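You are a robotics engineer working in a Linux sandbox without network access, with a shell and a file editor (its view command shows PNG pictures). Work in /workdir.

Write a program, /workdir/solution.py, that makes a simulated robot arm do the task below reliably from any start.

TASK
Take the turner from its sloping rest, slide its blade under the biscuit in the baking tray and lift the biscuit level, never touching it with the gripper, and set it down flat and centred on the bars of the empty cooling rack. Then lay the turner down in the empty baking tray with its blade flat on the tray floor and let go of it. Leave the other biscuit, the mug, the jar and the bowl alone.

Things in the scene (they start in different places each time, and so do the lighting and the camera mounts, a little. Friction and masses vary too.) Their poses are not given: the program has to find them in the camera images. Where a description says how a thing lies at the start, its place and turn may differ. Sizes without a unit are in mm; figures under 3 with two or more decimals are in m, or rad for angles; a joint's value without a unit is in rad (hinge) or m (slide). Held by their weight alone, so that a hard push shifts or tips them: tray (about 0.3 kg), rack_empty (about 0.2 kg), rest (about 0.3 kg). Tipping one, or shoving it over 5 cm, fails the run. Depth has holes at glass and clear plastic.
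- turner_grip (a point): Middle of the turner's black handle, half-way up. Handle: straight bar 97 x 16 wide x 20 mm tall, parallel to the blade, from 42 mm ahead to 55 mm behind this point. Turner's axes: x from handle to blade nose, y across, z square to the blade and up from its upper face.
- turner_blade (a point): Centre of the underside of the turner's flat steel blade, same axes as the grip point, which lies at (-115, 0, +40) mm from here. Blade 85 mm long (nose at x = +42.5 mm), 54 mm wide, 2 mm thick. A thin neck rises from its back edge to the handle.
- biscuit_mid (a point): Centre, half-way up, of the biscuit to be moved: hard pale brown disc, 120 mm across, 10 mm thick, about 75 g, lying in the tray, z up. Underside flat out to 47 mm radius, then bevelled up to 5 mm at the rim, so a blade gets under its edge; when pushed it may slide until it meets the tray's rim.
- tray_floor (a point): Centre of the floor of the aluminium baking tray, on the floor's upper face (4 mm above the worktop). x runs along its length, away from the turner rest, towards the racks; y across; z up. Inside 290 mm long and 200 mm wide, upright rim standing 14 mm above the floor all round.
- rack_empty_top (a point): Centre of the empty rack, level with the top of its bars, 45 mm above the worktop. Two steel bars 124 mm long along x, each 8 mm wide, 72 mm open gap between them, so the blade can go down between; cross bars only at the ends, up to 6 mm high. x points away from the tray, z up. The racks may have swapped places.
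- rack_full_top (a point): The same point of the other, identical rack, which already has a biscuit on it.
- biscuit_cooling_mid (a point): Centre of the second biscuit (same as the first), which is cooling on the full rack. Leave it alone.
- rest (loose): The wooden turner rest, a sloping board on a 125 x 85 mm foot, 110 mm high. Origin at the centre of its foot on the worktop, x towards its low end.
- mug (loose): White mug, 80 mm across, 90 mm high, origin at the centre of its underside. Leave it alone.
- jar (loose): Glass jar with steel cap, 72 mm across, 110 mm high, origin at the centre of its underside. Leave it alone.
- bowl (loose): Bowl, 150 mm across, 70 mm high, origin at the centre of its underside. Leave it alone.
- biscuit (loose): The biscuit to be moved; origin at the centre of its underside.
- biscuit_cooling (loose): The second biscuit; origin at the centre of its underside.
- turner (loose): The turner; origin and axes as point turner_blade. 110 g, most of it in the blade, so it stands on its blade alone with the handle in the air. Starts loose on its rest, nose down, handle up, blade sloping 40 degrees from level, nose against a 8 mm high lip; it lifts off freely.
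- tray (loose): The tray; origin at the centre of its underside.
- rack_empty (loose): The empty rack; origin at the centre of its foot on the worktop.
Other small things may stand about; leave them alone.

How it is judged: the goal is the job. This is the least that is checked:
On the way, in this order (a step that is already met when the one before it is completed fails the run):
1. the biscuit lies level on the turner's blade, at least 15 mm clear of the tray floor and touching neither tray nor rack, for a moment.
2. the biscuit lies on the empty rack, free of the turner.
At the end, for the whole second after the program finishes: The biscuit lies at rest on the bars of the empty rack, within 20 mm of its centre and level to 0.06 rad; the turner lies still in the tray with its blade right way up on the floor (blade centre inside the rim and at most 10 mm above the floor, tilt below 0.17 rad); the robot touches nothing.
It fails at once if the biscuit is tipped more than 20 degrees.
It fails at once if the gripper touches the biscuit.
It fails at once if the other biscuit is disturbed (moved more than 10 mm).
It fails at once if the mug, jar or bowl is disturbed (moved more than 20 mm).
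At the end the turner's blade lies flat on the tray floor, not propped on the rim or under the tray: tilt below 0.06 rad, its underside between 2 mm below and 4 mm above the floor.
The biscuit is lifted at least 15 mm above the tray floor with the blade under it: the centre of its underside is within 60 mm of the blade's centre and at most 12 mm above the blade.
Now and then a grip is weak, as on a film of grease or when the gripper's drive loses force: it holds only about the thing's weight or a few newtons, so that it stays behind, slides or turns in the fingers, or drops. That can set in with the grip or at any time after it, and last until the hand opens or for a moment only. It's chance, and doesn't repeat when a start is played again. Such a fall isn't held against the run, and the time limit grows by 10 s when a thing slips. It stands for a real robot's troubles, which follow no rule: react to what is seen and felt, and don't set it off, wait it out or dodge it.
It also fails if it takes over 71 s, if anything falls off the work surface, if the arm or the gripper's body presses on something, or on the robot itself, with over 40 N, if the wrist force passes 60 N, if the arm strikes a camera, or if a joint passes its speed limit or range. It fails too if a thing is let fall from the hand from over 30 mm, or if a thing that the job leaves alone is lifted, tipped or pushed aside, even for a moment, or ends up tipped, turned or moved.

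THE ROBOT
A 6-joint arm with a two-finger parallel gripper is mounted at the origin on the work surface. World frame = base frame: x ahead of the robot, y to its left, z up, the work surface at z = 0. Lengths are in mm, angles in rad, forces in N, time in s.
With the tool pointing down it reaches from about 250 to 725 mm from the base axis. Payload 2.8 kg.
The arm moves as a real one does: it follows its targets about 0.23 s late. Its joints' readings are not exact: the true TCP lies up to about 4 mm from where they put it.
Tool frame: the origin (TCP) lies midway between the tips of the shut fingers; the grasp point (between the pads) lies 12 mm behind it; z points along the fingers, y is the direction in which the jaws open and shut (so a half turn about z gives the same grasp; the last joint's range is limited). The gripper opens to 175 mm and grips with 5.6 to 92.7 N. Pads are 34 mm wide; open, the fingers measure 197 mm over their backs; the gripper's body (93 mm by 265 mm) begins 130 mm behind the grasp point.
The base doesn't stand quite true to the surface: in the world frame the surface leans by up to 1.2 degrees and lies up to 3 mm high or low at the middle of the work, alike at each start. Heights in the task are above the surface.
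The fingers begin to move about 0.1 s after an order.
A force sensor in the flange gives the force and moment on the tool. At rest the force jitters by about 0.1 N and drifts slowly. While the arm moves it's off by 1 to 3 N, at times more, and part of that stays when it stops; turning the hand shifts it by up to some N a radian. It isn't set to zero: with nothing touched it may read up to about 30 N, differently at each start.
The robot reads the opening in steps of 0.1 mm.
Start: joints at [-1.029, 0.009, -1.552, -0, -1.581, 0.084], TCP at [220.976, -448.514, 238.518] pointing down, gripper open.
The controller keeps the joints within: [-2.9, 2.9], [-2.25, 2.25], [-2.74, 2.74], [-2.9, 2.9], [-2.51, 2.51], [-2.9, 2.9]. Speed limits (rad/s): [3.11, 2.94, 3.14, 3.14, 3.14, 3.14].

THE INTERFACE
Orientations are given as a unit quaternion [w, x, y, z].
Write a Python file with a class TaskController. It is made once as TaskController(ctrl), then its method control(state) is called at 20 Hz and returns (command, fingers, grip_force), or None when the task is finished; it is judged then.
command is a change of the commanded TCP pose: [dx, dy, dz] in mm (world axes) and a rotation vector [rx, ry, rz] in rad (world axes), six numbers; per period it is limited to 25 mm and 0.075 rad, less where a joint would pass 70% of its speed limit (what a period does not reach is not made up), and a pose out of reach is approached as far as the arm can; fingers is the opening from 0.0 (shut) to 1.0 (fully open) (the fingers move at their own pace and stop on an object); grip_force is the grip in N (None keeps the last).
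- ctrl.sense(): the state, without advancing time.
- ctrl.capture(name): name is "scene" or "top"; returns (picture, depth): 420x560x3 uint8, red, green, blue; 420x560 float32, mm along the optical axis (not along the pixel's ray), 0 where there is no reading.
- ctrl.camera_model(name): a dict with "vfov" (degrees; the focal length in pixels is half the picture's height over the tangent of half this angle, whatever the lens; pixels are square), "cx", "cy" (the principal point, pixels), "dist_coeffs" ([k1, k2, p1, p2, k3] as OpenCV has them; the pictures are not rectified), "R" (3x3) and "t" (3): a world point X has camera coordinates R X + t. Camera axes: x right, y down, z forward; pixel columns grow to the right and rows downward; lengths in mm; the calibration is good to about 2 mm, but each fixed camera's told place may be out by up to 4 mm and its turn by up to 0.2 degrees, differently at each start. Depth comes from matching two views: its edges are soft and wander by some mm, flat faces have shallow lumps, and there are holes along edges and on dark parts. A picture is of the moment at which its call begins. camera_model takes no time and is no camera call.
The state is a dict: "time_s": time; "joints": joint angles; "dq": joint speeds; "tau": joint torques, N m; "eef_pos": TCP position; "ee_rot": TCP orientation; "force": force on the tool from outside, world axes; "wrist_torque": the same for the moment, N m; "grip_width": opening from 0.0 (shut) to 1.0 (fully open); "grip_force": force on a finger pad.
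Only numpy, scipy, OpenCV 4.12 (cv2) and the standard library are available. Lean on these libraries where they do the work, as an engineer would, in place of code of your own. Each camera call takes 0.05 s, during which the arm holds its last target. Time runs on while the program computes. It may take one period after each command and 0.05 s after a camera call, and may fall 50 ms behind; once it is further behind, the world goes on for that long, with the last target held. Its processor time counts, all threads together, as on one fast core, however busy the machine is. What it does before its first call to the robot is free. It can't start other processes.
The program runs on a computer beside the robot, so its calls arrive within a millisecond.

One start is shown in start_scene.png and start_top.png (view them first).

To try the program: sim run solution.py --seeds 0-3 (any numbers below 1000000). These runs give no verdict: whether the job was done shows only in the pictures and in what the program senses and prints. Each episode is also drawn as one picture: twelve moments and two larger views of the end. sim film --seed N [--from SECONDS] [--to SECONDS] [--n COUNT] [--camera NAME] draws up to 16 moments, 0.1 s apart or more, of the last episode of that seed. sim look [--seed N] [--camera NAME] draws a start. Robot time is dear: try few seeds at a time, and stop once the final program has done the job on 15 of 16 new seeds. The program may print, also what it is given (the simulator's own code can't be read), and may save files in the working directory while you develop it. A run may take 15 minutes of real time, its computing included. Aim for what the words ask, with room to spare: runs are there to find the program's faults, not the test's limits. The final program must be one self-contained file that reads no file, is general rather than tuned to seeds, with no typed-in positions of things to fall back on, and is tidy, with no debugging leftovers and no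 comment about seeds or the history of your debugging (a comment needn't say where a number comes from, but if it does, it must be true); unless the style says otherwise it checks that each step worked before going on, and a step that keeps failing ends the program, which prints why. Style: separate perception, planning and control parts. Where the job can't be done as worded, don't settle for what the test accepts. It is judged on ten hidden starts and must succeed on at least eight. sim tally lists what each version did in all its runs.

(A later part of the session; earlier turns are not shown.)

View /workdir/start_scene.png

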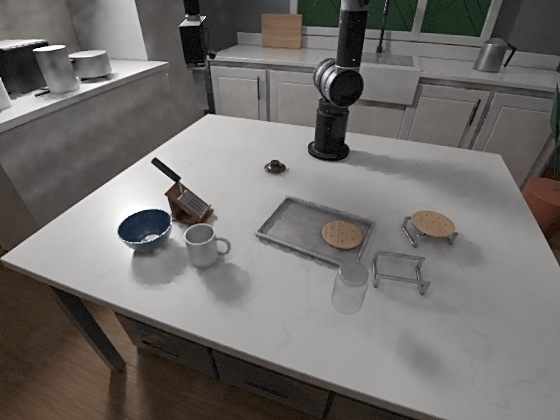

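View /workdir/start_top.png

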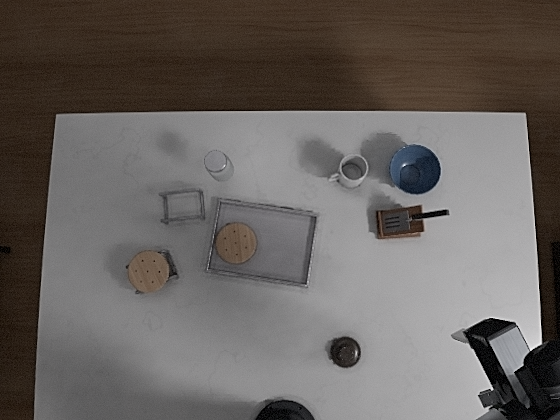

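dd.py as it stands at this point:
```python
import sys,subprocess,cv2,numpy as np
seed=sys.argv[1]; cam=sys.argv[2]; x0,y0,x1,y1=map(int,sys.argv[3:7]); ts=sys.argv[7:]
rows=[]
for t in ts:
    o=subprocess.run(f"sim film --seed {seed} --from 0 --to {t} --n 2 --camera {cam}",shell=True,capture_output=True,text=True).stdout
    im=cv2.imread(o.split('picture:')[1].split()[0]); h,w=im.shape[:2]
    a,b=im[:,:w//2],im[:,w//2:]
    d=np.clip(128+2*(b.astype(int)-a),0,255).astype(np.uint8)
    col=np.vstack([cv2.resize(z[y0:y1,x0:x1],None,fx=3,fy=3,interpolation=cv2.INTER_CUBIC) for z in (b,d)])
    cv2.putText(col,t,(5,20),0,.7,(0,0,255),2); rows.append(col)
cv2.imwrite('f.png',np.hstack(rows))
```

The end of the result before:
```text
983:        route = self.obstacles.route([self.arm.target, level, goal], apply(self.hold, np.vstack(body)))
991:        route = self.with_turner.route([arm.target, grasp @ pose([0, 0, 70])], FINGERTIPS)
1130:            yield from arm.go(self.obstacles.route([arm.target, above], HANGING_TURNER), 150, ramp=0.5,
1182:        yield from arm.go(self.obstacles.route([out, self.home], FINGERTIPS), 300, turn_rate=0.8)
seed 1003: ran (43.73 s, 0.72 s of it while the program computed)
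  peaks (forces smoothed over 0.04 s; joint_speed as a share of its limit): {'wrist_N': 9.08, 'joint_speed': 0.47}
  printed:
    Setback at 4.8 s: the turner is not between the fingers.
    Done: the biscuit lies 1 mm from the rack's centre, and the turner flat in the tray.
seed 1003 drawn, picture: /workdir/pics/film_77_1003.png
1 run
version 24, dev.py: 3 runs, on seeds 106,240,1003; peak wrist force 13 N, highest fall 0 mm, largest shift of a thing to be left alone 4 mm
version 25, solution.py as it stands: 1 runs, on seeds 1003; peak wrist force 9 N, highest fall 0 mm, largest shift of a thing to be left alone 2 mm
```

```bash
cd /workdir && python3 dd.py 1003 top 350 150 490 300 7.5 9 15 70; sim film --seed 1003 --from 3.8 --to 7 --n 12 --camera scene
```

View /workdir/f.png

```text
picture: /workdir/pics/part_45_1003.png
```

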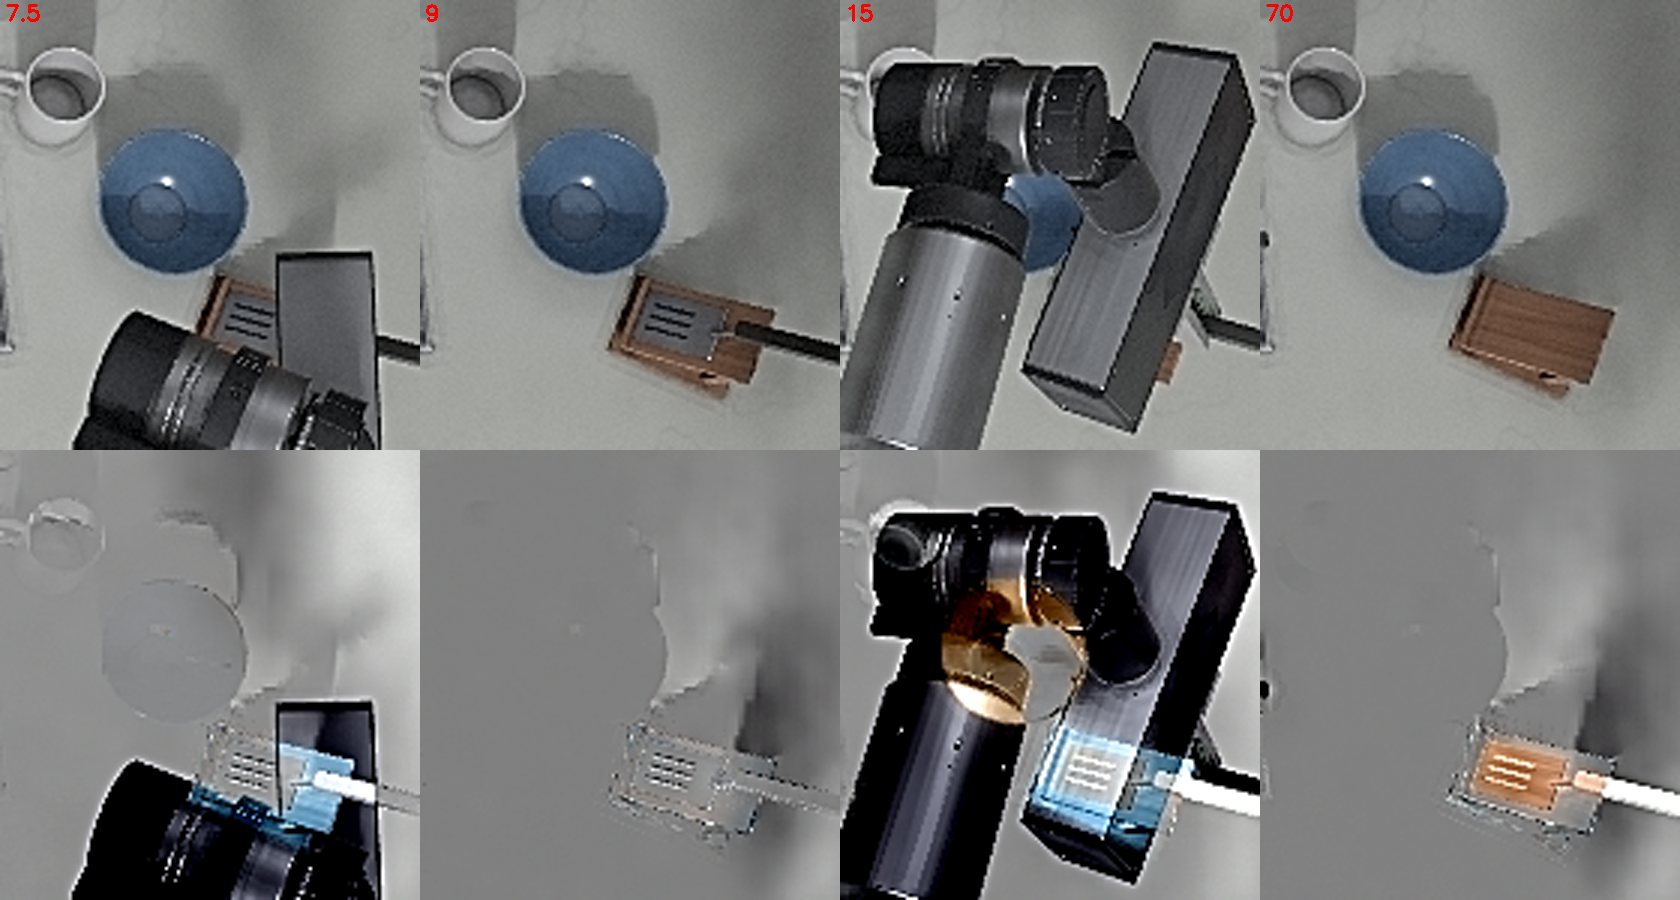

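View /workdir/pics/part_45_1003.png

```bash
cd /workdir && python3 dd.py 1003 top 80 150 520 400 70
```

View /workdir/f.png

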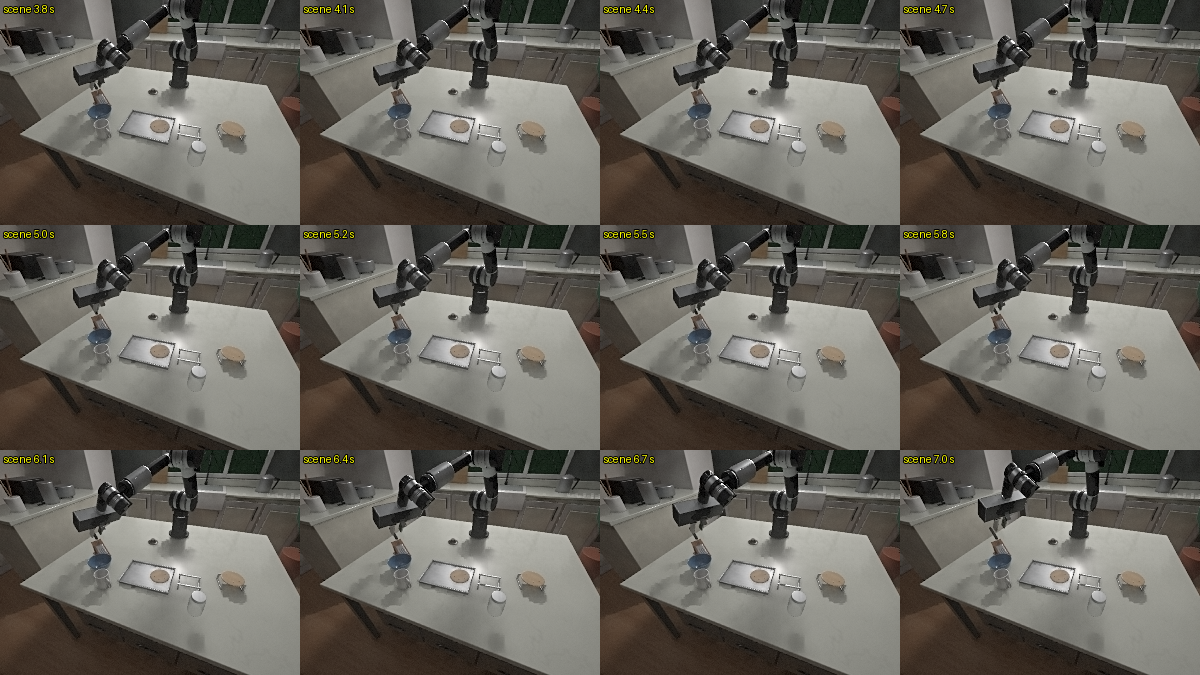

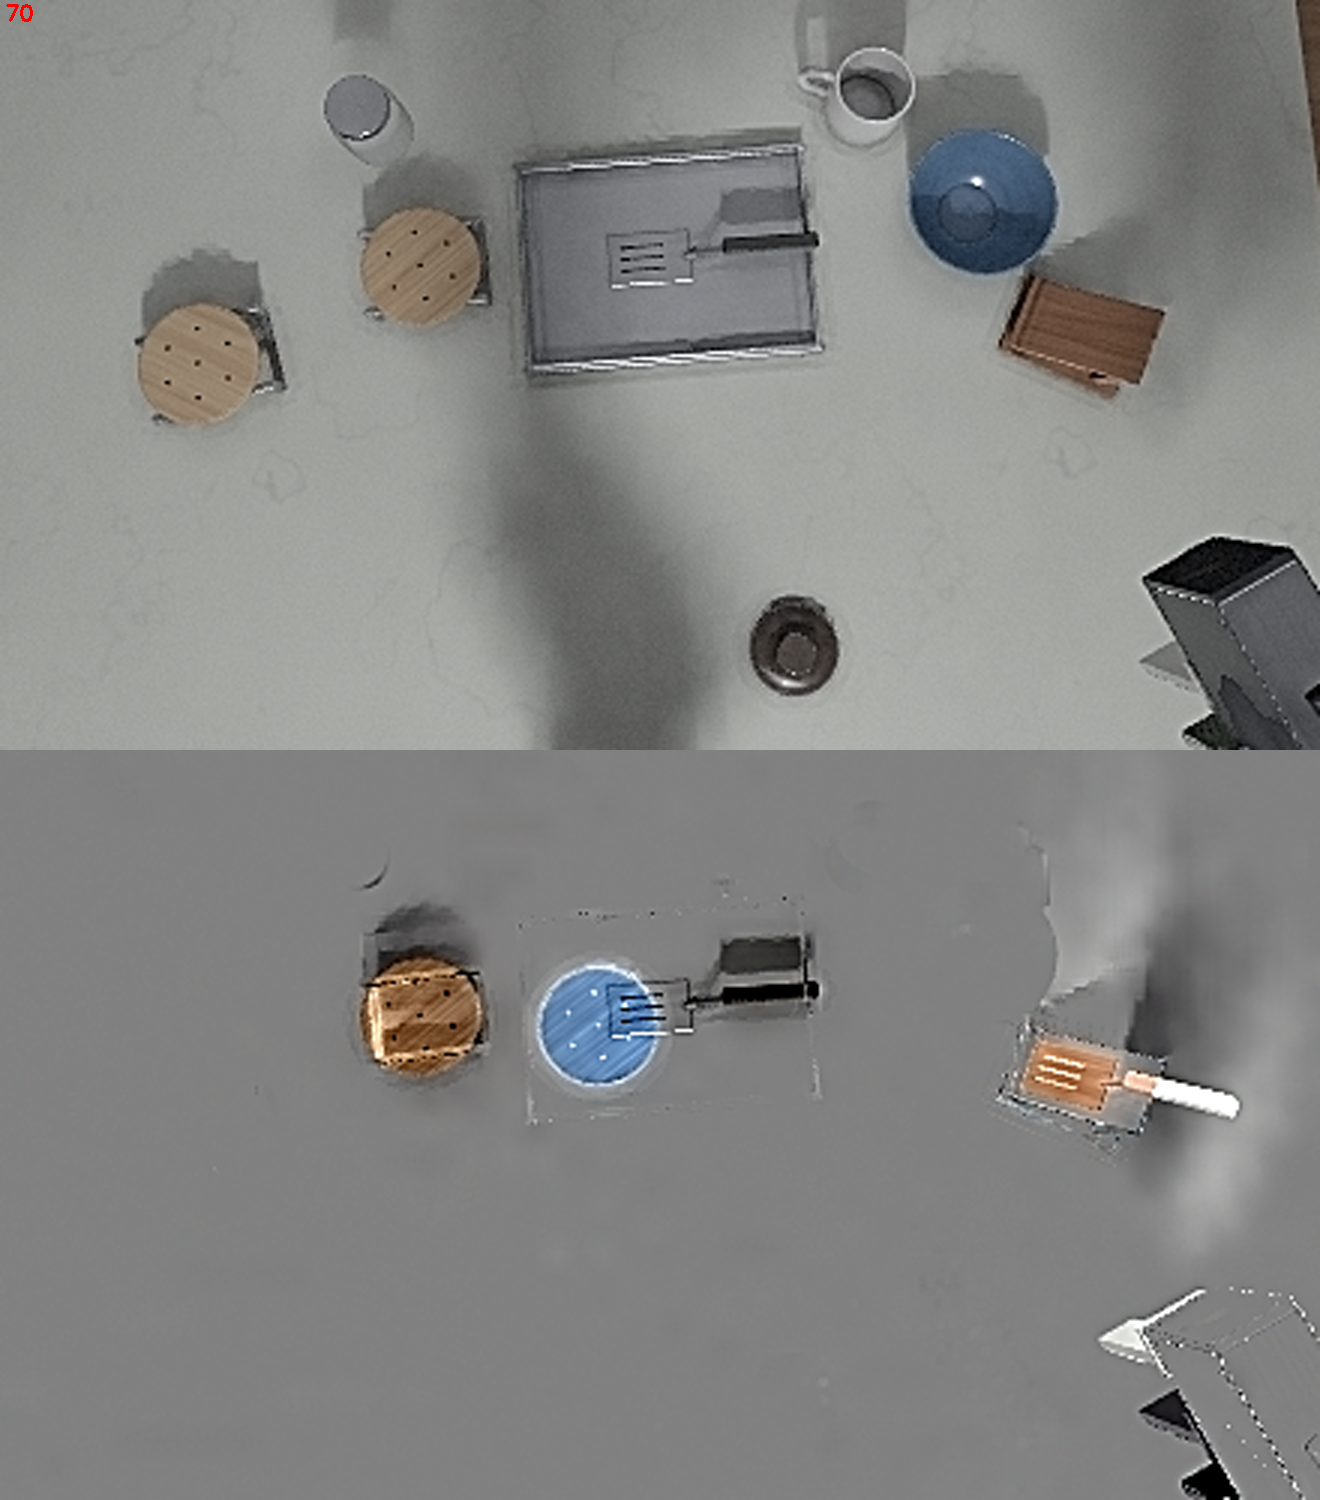

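```bash
cd /workdir && sim run solution.py --seeds 2000-2007; sim tally | tail -1
```

```text
seed 2000: ran (34.99 s, 0.59 s of it while the program computed)
  peaks (forces smoothed over 0.04 s; joint_speed as a share of its limit): {'wrist_N': 4.68, 'joint_speed': 0.59}
  printed:
    Done: the biscuit lies 1 mm from the rack's centre, and the turner flat in the tray.
seed 2001: ran (36.43 s, 0.62 s of it while the program computed)
  peaks (forces smoothed over 0.04 s; joint_speed as a share of its limit): {'wrist_N': 8.11, 'joint_speed': 0.59}
  printed:
    Done: the biscuit lies 3 mm from the rack's centre, and the turner flat in the tray.
seed 2002: ran (33.67 s, 0.57 s of it while the program computed)
  peaks (forces smoothed over 0.04 s; joint_speed as a share of its limit): {'wrist_N': 6.12, 'joint_speed': 0.52}
  printed:
    Done: the biscuit lies 3 mm from the rack's centre, and the turner flat in the tray.
seed 2003: ran (36.56 s, 0.66 s of it while the program computed)
  peaks (forces smoothed over 0.04 s; joint_speed as a share of its limit): {'wrist_N': 7.33, 'joint_speed': 0.54}
  printed:
    Done: the biscuit lies 2 mm from the rack's centre, and the turner flat in the tray.
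seed 2004: ran (35.21 s, 0.61 s of it while the program computed)
  peaks (forces smoothed over 0.04 s; joint_speed as a share of its limit): {'wrist_N': 7.49, 'joint_speed': 0.58}
  printed:
    Done: the biscuit lies 4 mm from the rack's centre, and the turner flat in the tray.
seed 2005: ran (35.8 s, 0.5 s of it while the program computed)
  peaks (forces smoothed over 0.04 s; joint_speed as a share of its limit): {'wrist_N': 8.02, 'joint_speed': 0.56}
  printed:
    Done: the biscuit lies 1 mm from the rack's centre, and the turner flat in the tray.
seed 2006: ran (35.68 s, 0.63 s of it while the program computed)
  peaks (forces smoothed over 0.04 s; joint_speed as a share of its limit): {'wrist_N': 7.87, 'joint_speed': 0.5}
  printed:
    Done: the biscuit lies 5 mm from the rack's centre, and the turner flat in the tray.
seed 2007: ran (35.78 s, 0.62 s of it while the program computed)
  peaks (forces smoothed over 0.04 s; joint_speed as a share of its limit): {'wrist_N': 7.71, 'joint_speed': 0.47}
  printed:
    Done: the biscuit lies 4 mm from the rack's centre, and the turner flat in the tray.
seed 2000 drawn, picture: /workdir/pics/film_85_2000.png
seed 2001 drawn, picture: /workdir/pics/film_85_2001.png
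seed 2002 drawn, picture: /workdir/pics/film_85_2002.png
seed 2003 drawn, picture: /workdir/pics/film_85_2003.png
seed 2004 drawn, picture: /workdir/pics/film_85_2004.png
seed 2005 drawn, picture: /workdir/pics/film_85_2005.png
seed 2006 drawn, picture: /workdir/pics/film_85_2006.png
seed 2007 drawn, picture: /workdir/pics/film_85_2007.png
8 run
version 25, solution.py as it stands: 9 runs, on seeds 1003,2000-2007; peak wrist force 9 N, highest fall 0 mm, largest shift of a thing to be left alone 2 mm
```

```bash
cd /workdir && sim run solution.py --seeds 2008-2015 | grep -v drawn; sim tally | tail -1
cat > ends.py <<'E'
import sys,subprocess,cv2,numpy as np
for name,seeds in (('e1.png',range(2000,2008)),('e2.png',range(2008,2016))):
    tiles=[]
    for s in seeds:
        o=subprocess.run(f"sim film --seed {s} --from 0 --to 81 --n 2 --camera top",shell=True,capture_output=True,text=True).stdout
        im=cv2.imread(o.split('picture:')[1].split()[0]); w=im.shape[1]
        a,b=im[130:370,70:w//2-70],im[130:370,w//2+70:w-70]
        d=np.clip(128+2*(b.astype(int)-a),0,255).astype(np.uint8)
        t=np.hstack([b,d]); cv2.putText(t,str(s),(5,20),0,.7,(0,0,255),2); tiles.append(t)
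    cv2.imwrite(name,np.vstack([np.hstack(tiles[i:i+2]) for i in range(0,8,2)]))
E
python3 ends.py
```

View /workdir/e1.png

View /workdir/e2.png

```text
seed 2008: ran (43.23 s, 0.72 s of it while the program computed)
  peaks (forces smoothed over 0.04 s; joint_speed as a share of its limit): {'wrist_N': 6.29, 'joint_speed': 0.52}
  printed:
    Done: the biscuit lies 1 mm from the rack's centre, and the turner flat in the tray.
seed 2009: ran (44.13 s, 0.88 s of it while the program computed)
  peaks (forces smoothed over 0.04 s; joint_speed as a share of its limit): {'wrist_N': 9.46, 'joint_speed': 0.49}
  printed:
    Setback at 5.0 s: the grip is weak.
    Done: the biscuit lies 1 mm from the rack's centre, and the turner flat in the tray.
seed 2010: ran (54.19 s, 0.99 s of it while the program computed)
  peaks (forces smoothed over 0.04 s; joint_speed as a share of its limit): {'wrist_N': 5.1, 'joint_speed': 0.53}
  printed:
    Setback at 7.3 s: the turner has slipped in the fingers.
    Done: the biscuit lies 1 mm from the rack's centre, and the turner flat in the tray.
seed 2011: ran (34.82 s, 0.67 s of it while the program computed)
  peaks (forces smoothed over 0.04 s; joint_speed as a share of its limit): {'wrist_N': 5.5, 'joint_speed': 0.62}
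  printed:
    Done: the biscuit lies 4 mm from the rack's centre, and the turner flat in the tray.
seed 2012: ran (34.83 s, 0.53 s of it while the program computed)
  peaks (forces smoothed over 0.04 s; joint_speed as a share of its limit): {'wrist_N': 5.26, 'joint_speed': 0.52}
  printed:
    Done: the biscuit lies 0 mm from the rack's centre, and the turner flat in the tray.
seed 2013: ran (53.39 s, 0.84 s of it while the program computed)
  peaks (forces smoothed over 0.04 s; joint_speed as a share of its limit): {'wrist_N': 4.63, 'joint_speed': 0.46}
  printed:
    Setback at 7.4 s: the turner has slipped in the fingers.
    Done: the biscuit lies 1 mm from the rack's centre, and the turner flat in the tray.
seed 2014: ran (34.3 s, 0.55 s of it while the program computed)
  peaks (forces smoothed over 0.04 s; joint_speed as a share of its limit): {'wrist_N': 5.38, 'joint_speed': 0.62}
  printed:
    Done: the biscuit lies 2 mm from the rack's centre, and the turner flat in the tray.
seed 2015: ran (36.15 s, 0.55 s of it while the program computed)
  peaks (forces smoothed over 0.04 s; joint_speed as a share of its limit): {'wrist_N': 7.72, 'joint_speed': 0.45}
  printed:
    Done: the biscuit lies 1 mm from the rack's centre, and the turner flat in the tray.
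8 run
version 25, solution.py as it stands: 17 runs, on seeds 1003,2000-2015; peak wrist force 10 N, highest fall 0 mm, largest shift of a thing to be left alone 2 mm
```

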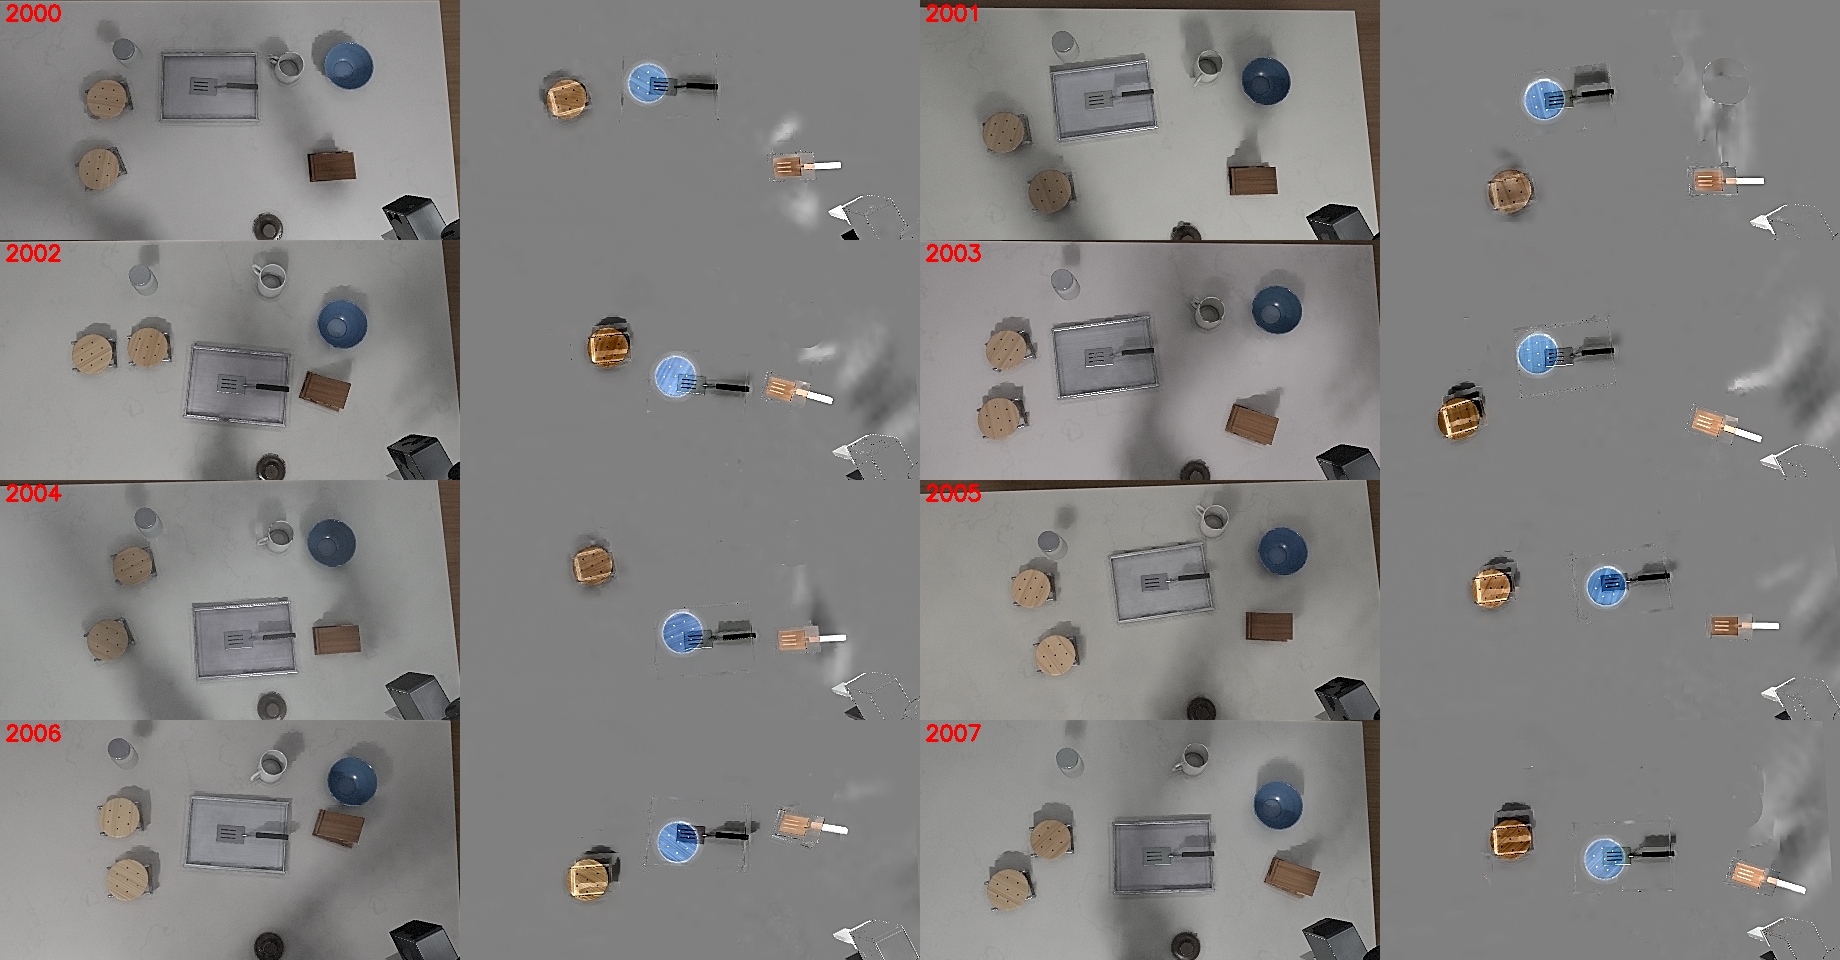

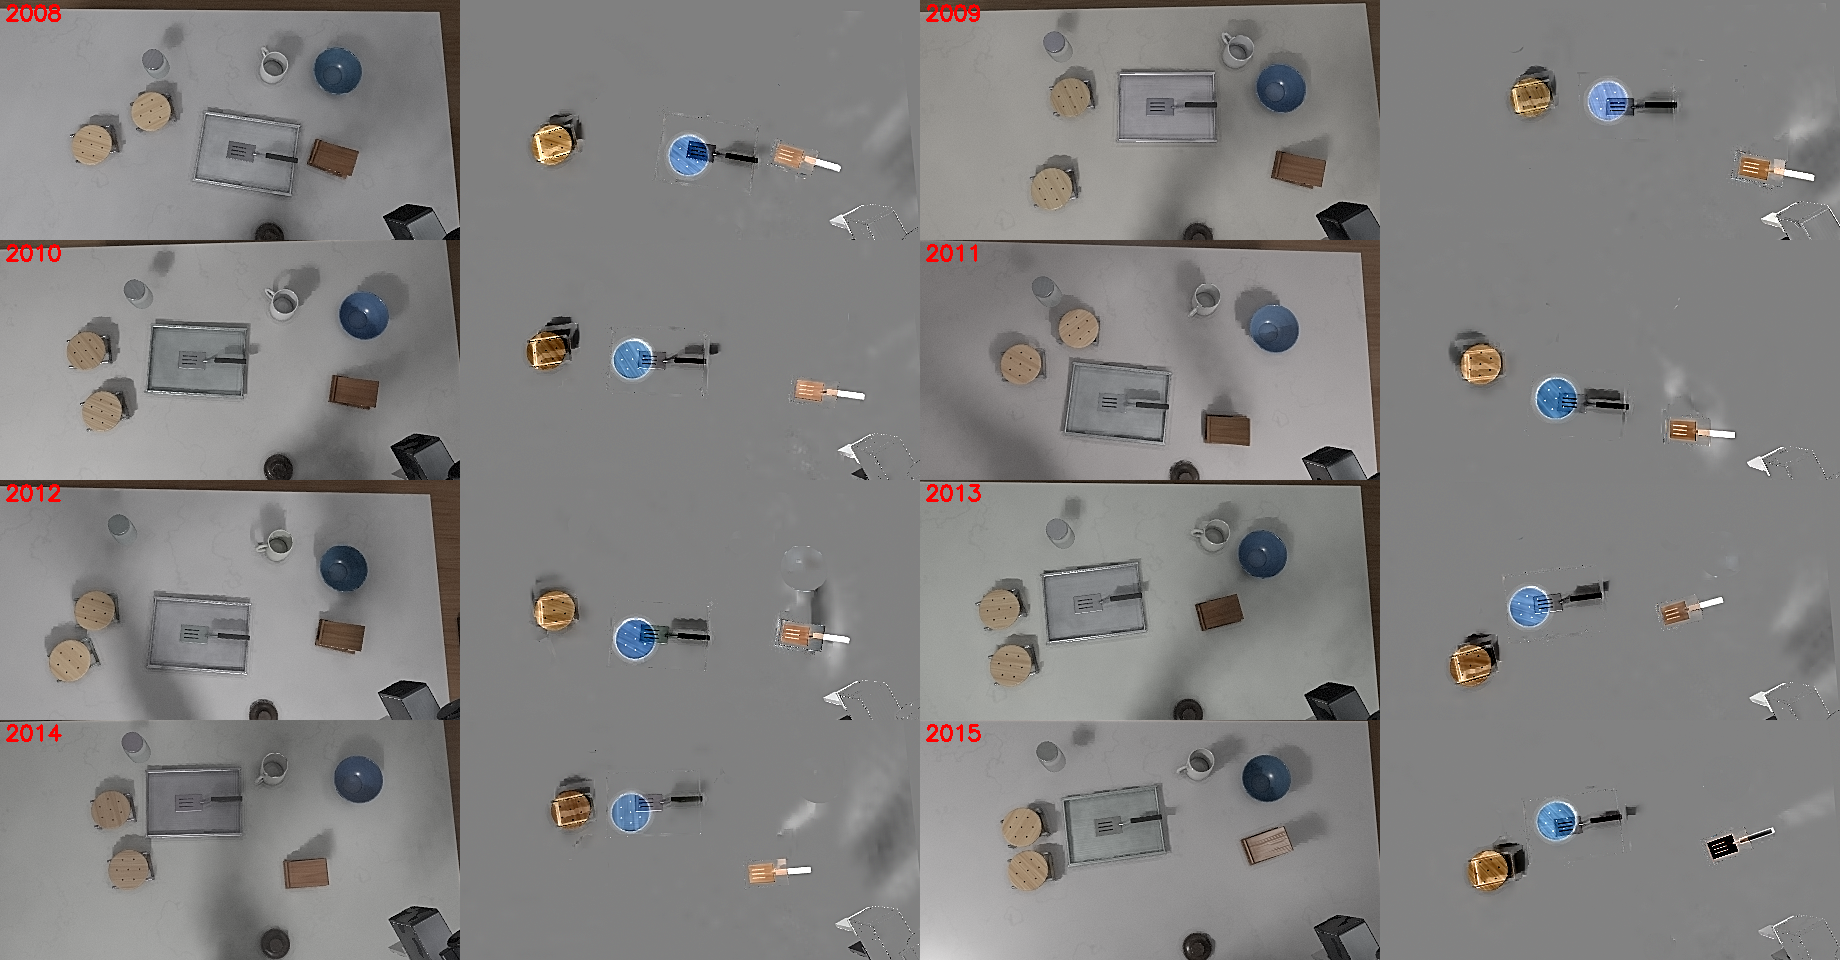

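```bash
cd /workdir && python3 - <<'E'
import subprocess,cv2,numpy as np
rows=[]
for s in (2010,2013):
    t=[]
    for a,b in ((6.0,7.3),(9,11.5),(13.5,15.5)):
        o=subprocess.run(f"sim film --seed {s} --from {a} --to {b} --n 2 --camera scene",shell=True,capture_output=True,text=True).stdout
        im=cv2.imread(o.split('picture:')[1].split()[0]); w=im.shape[1]//2
        t+=[cv2.resize(im[100:320,k*w+130:k*w+350],None,fx=1.4,fy=1.4,interpolation=cv2.INTER_CUBIC) for k in (0,1)]
    rows.append(np.hstack(t))
cv2.imwrite('f.png',np.vstack(rows))
E
grep -nE "dbg|seed|open\(|TODO" solution.py; python3 -m pyflakes solution.py 2>&1 | head -3; sim tally | tail -1
```

View /workdir/f.png

```text
version 25, solution.py as it stands: 17 runs, on seeds 1003,2000-2015; peak wrist force 10 N, highest fall 0 mm, largest shift of a thing to be left alone 2 mm
```

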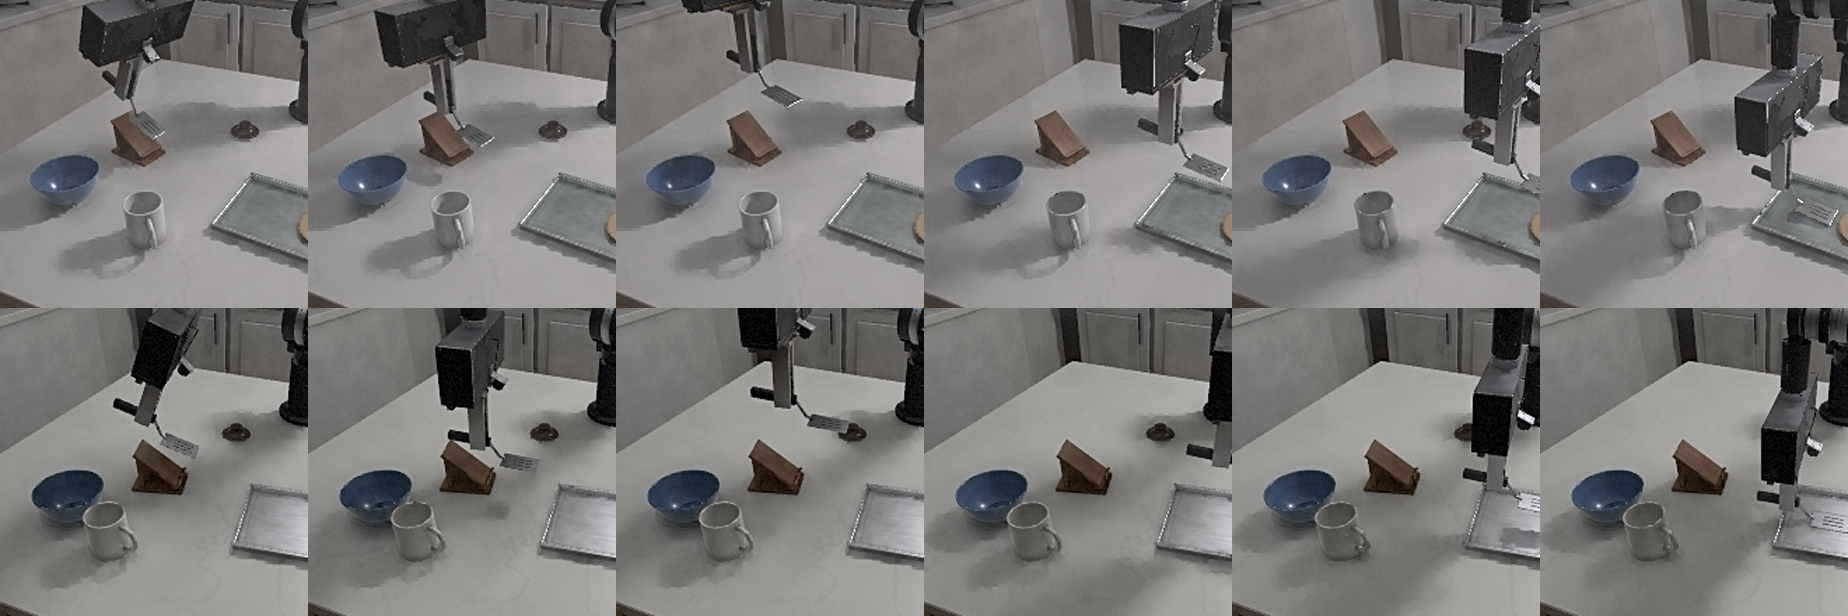

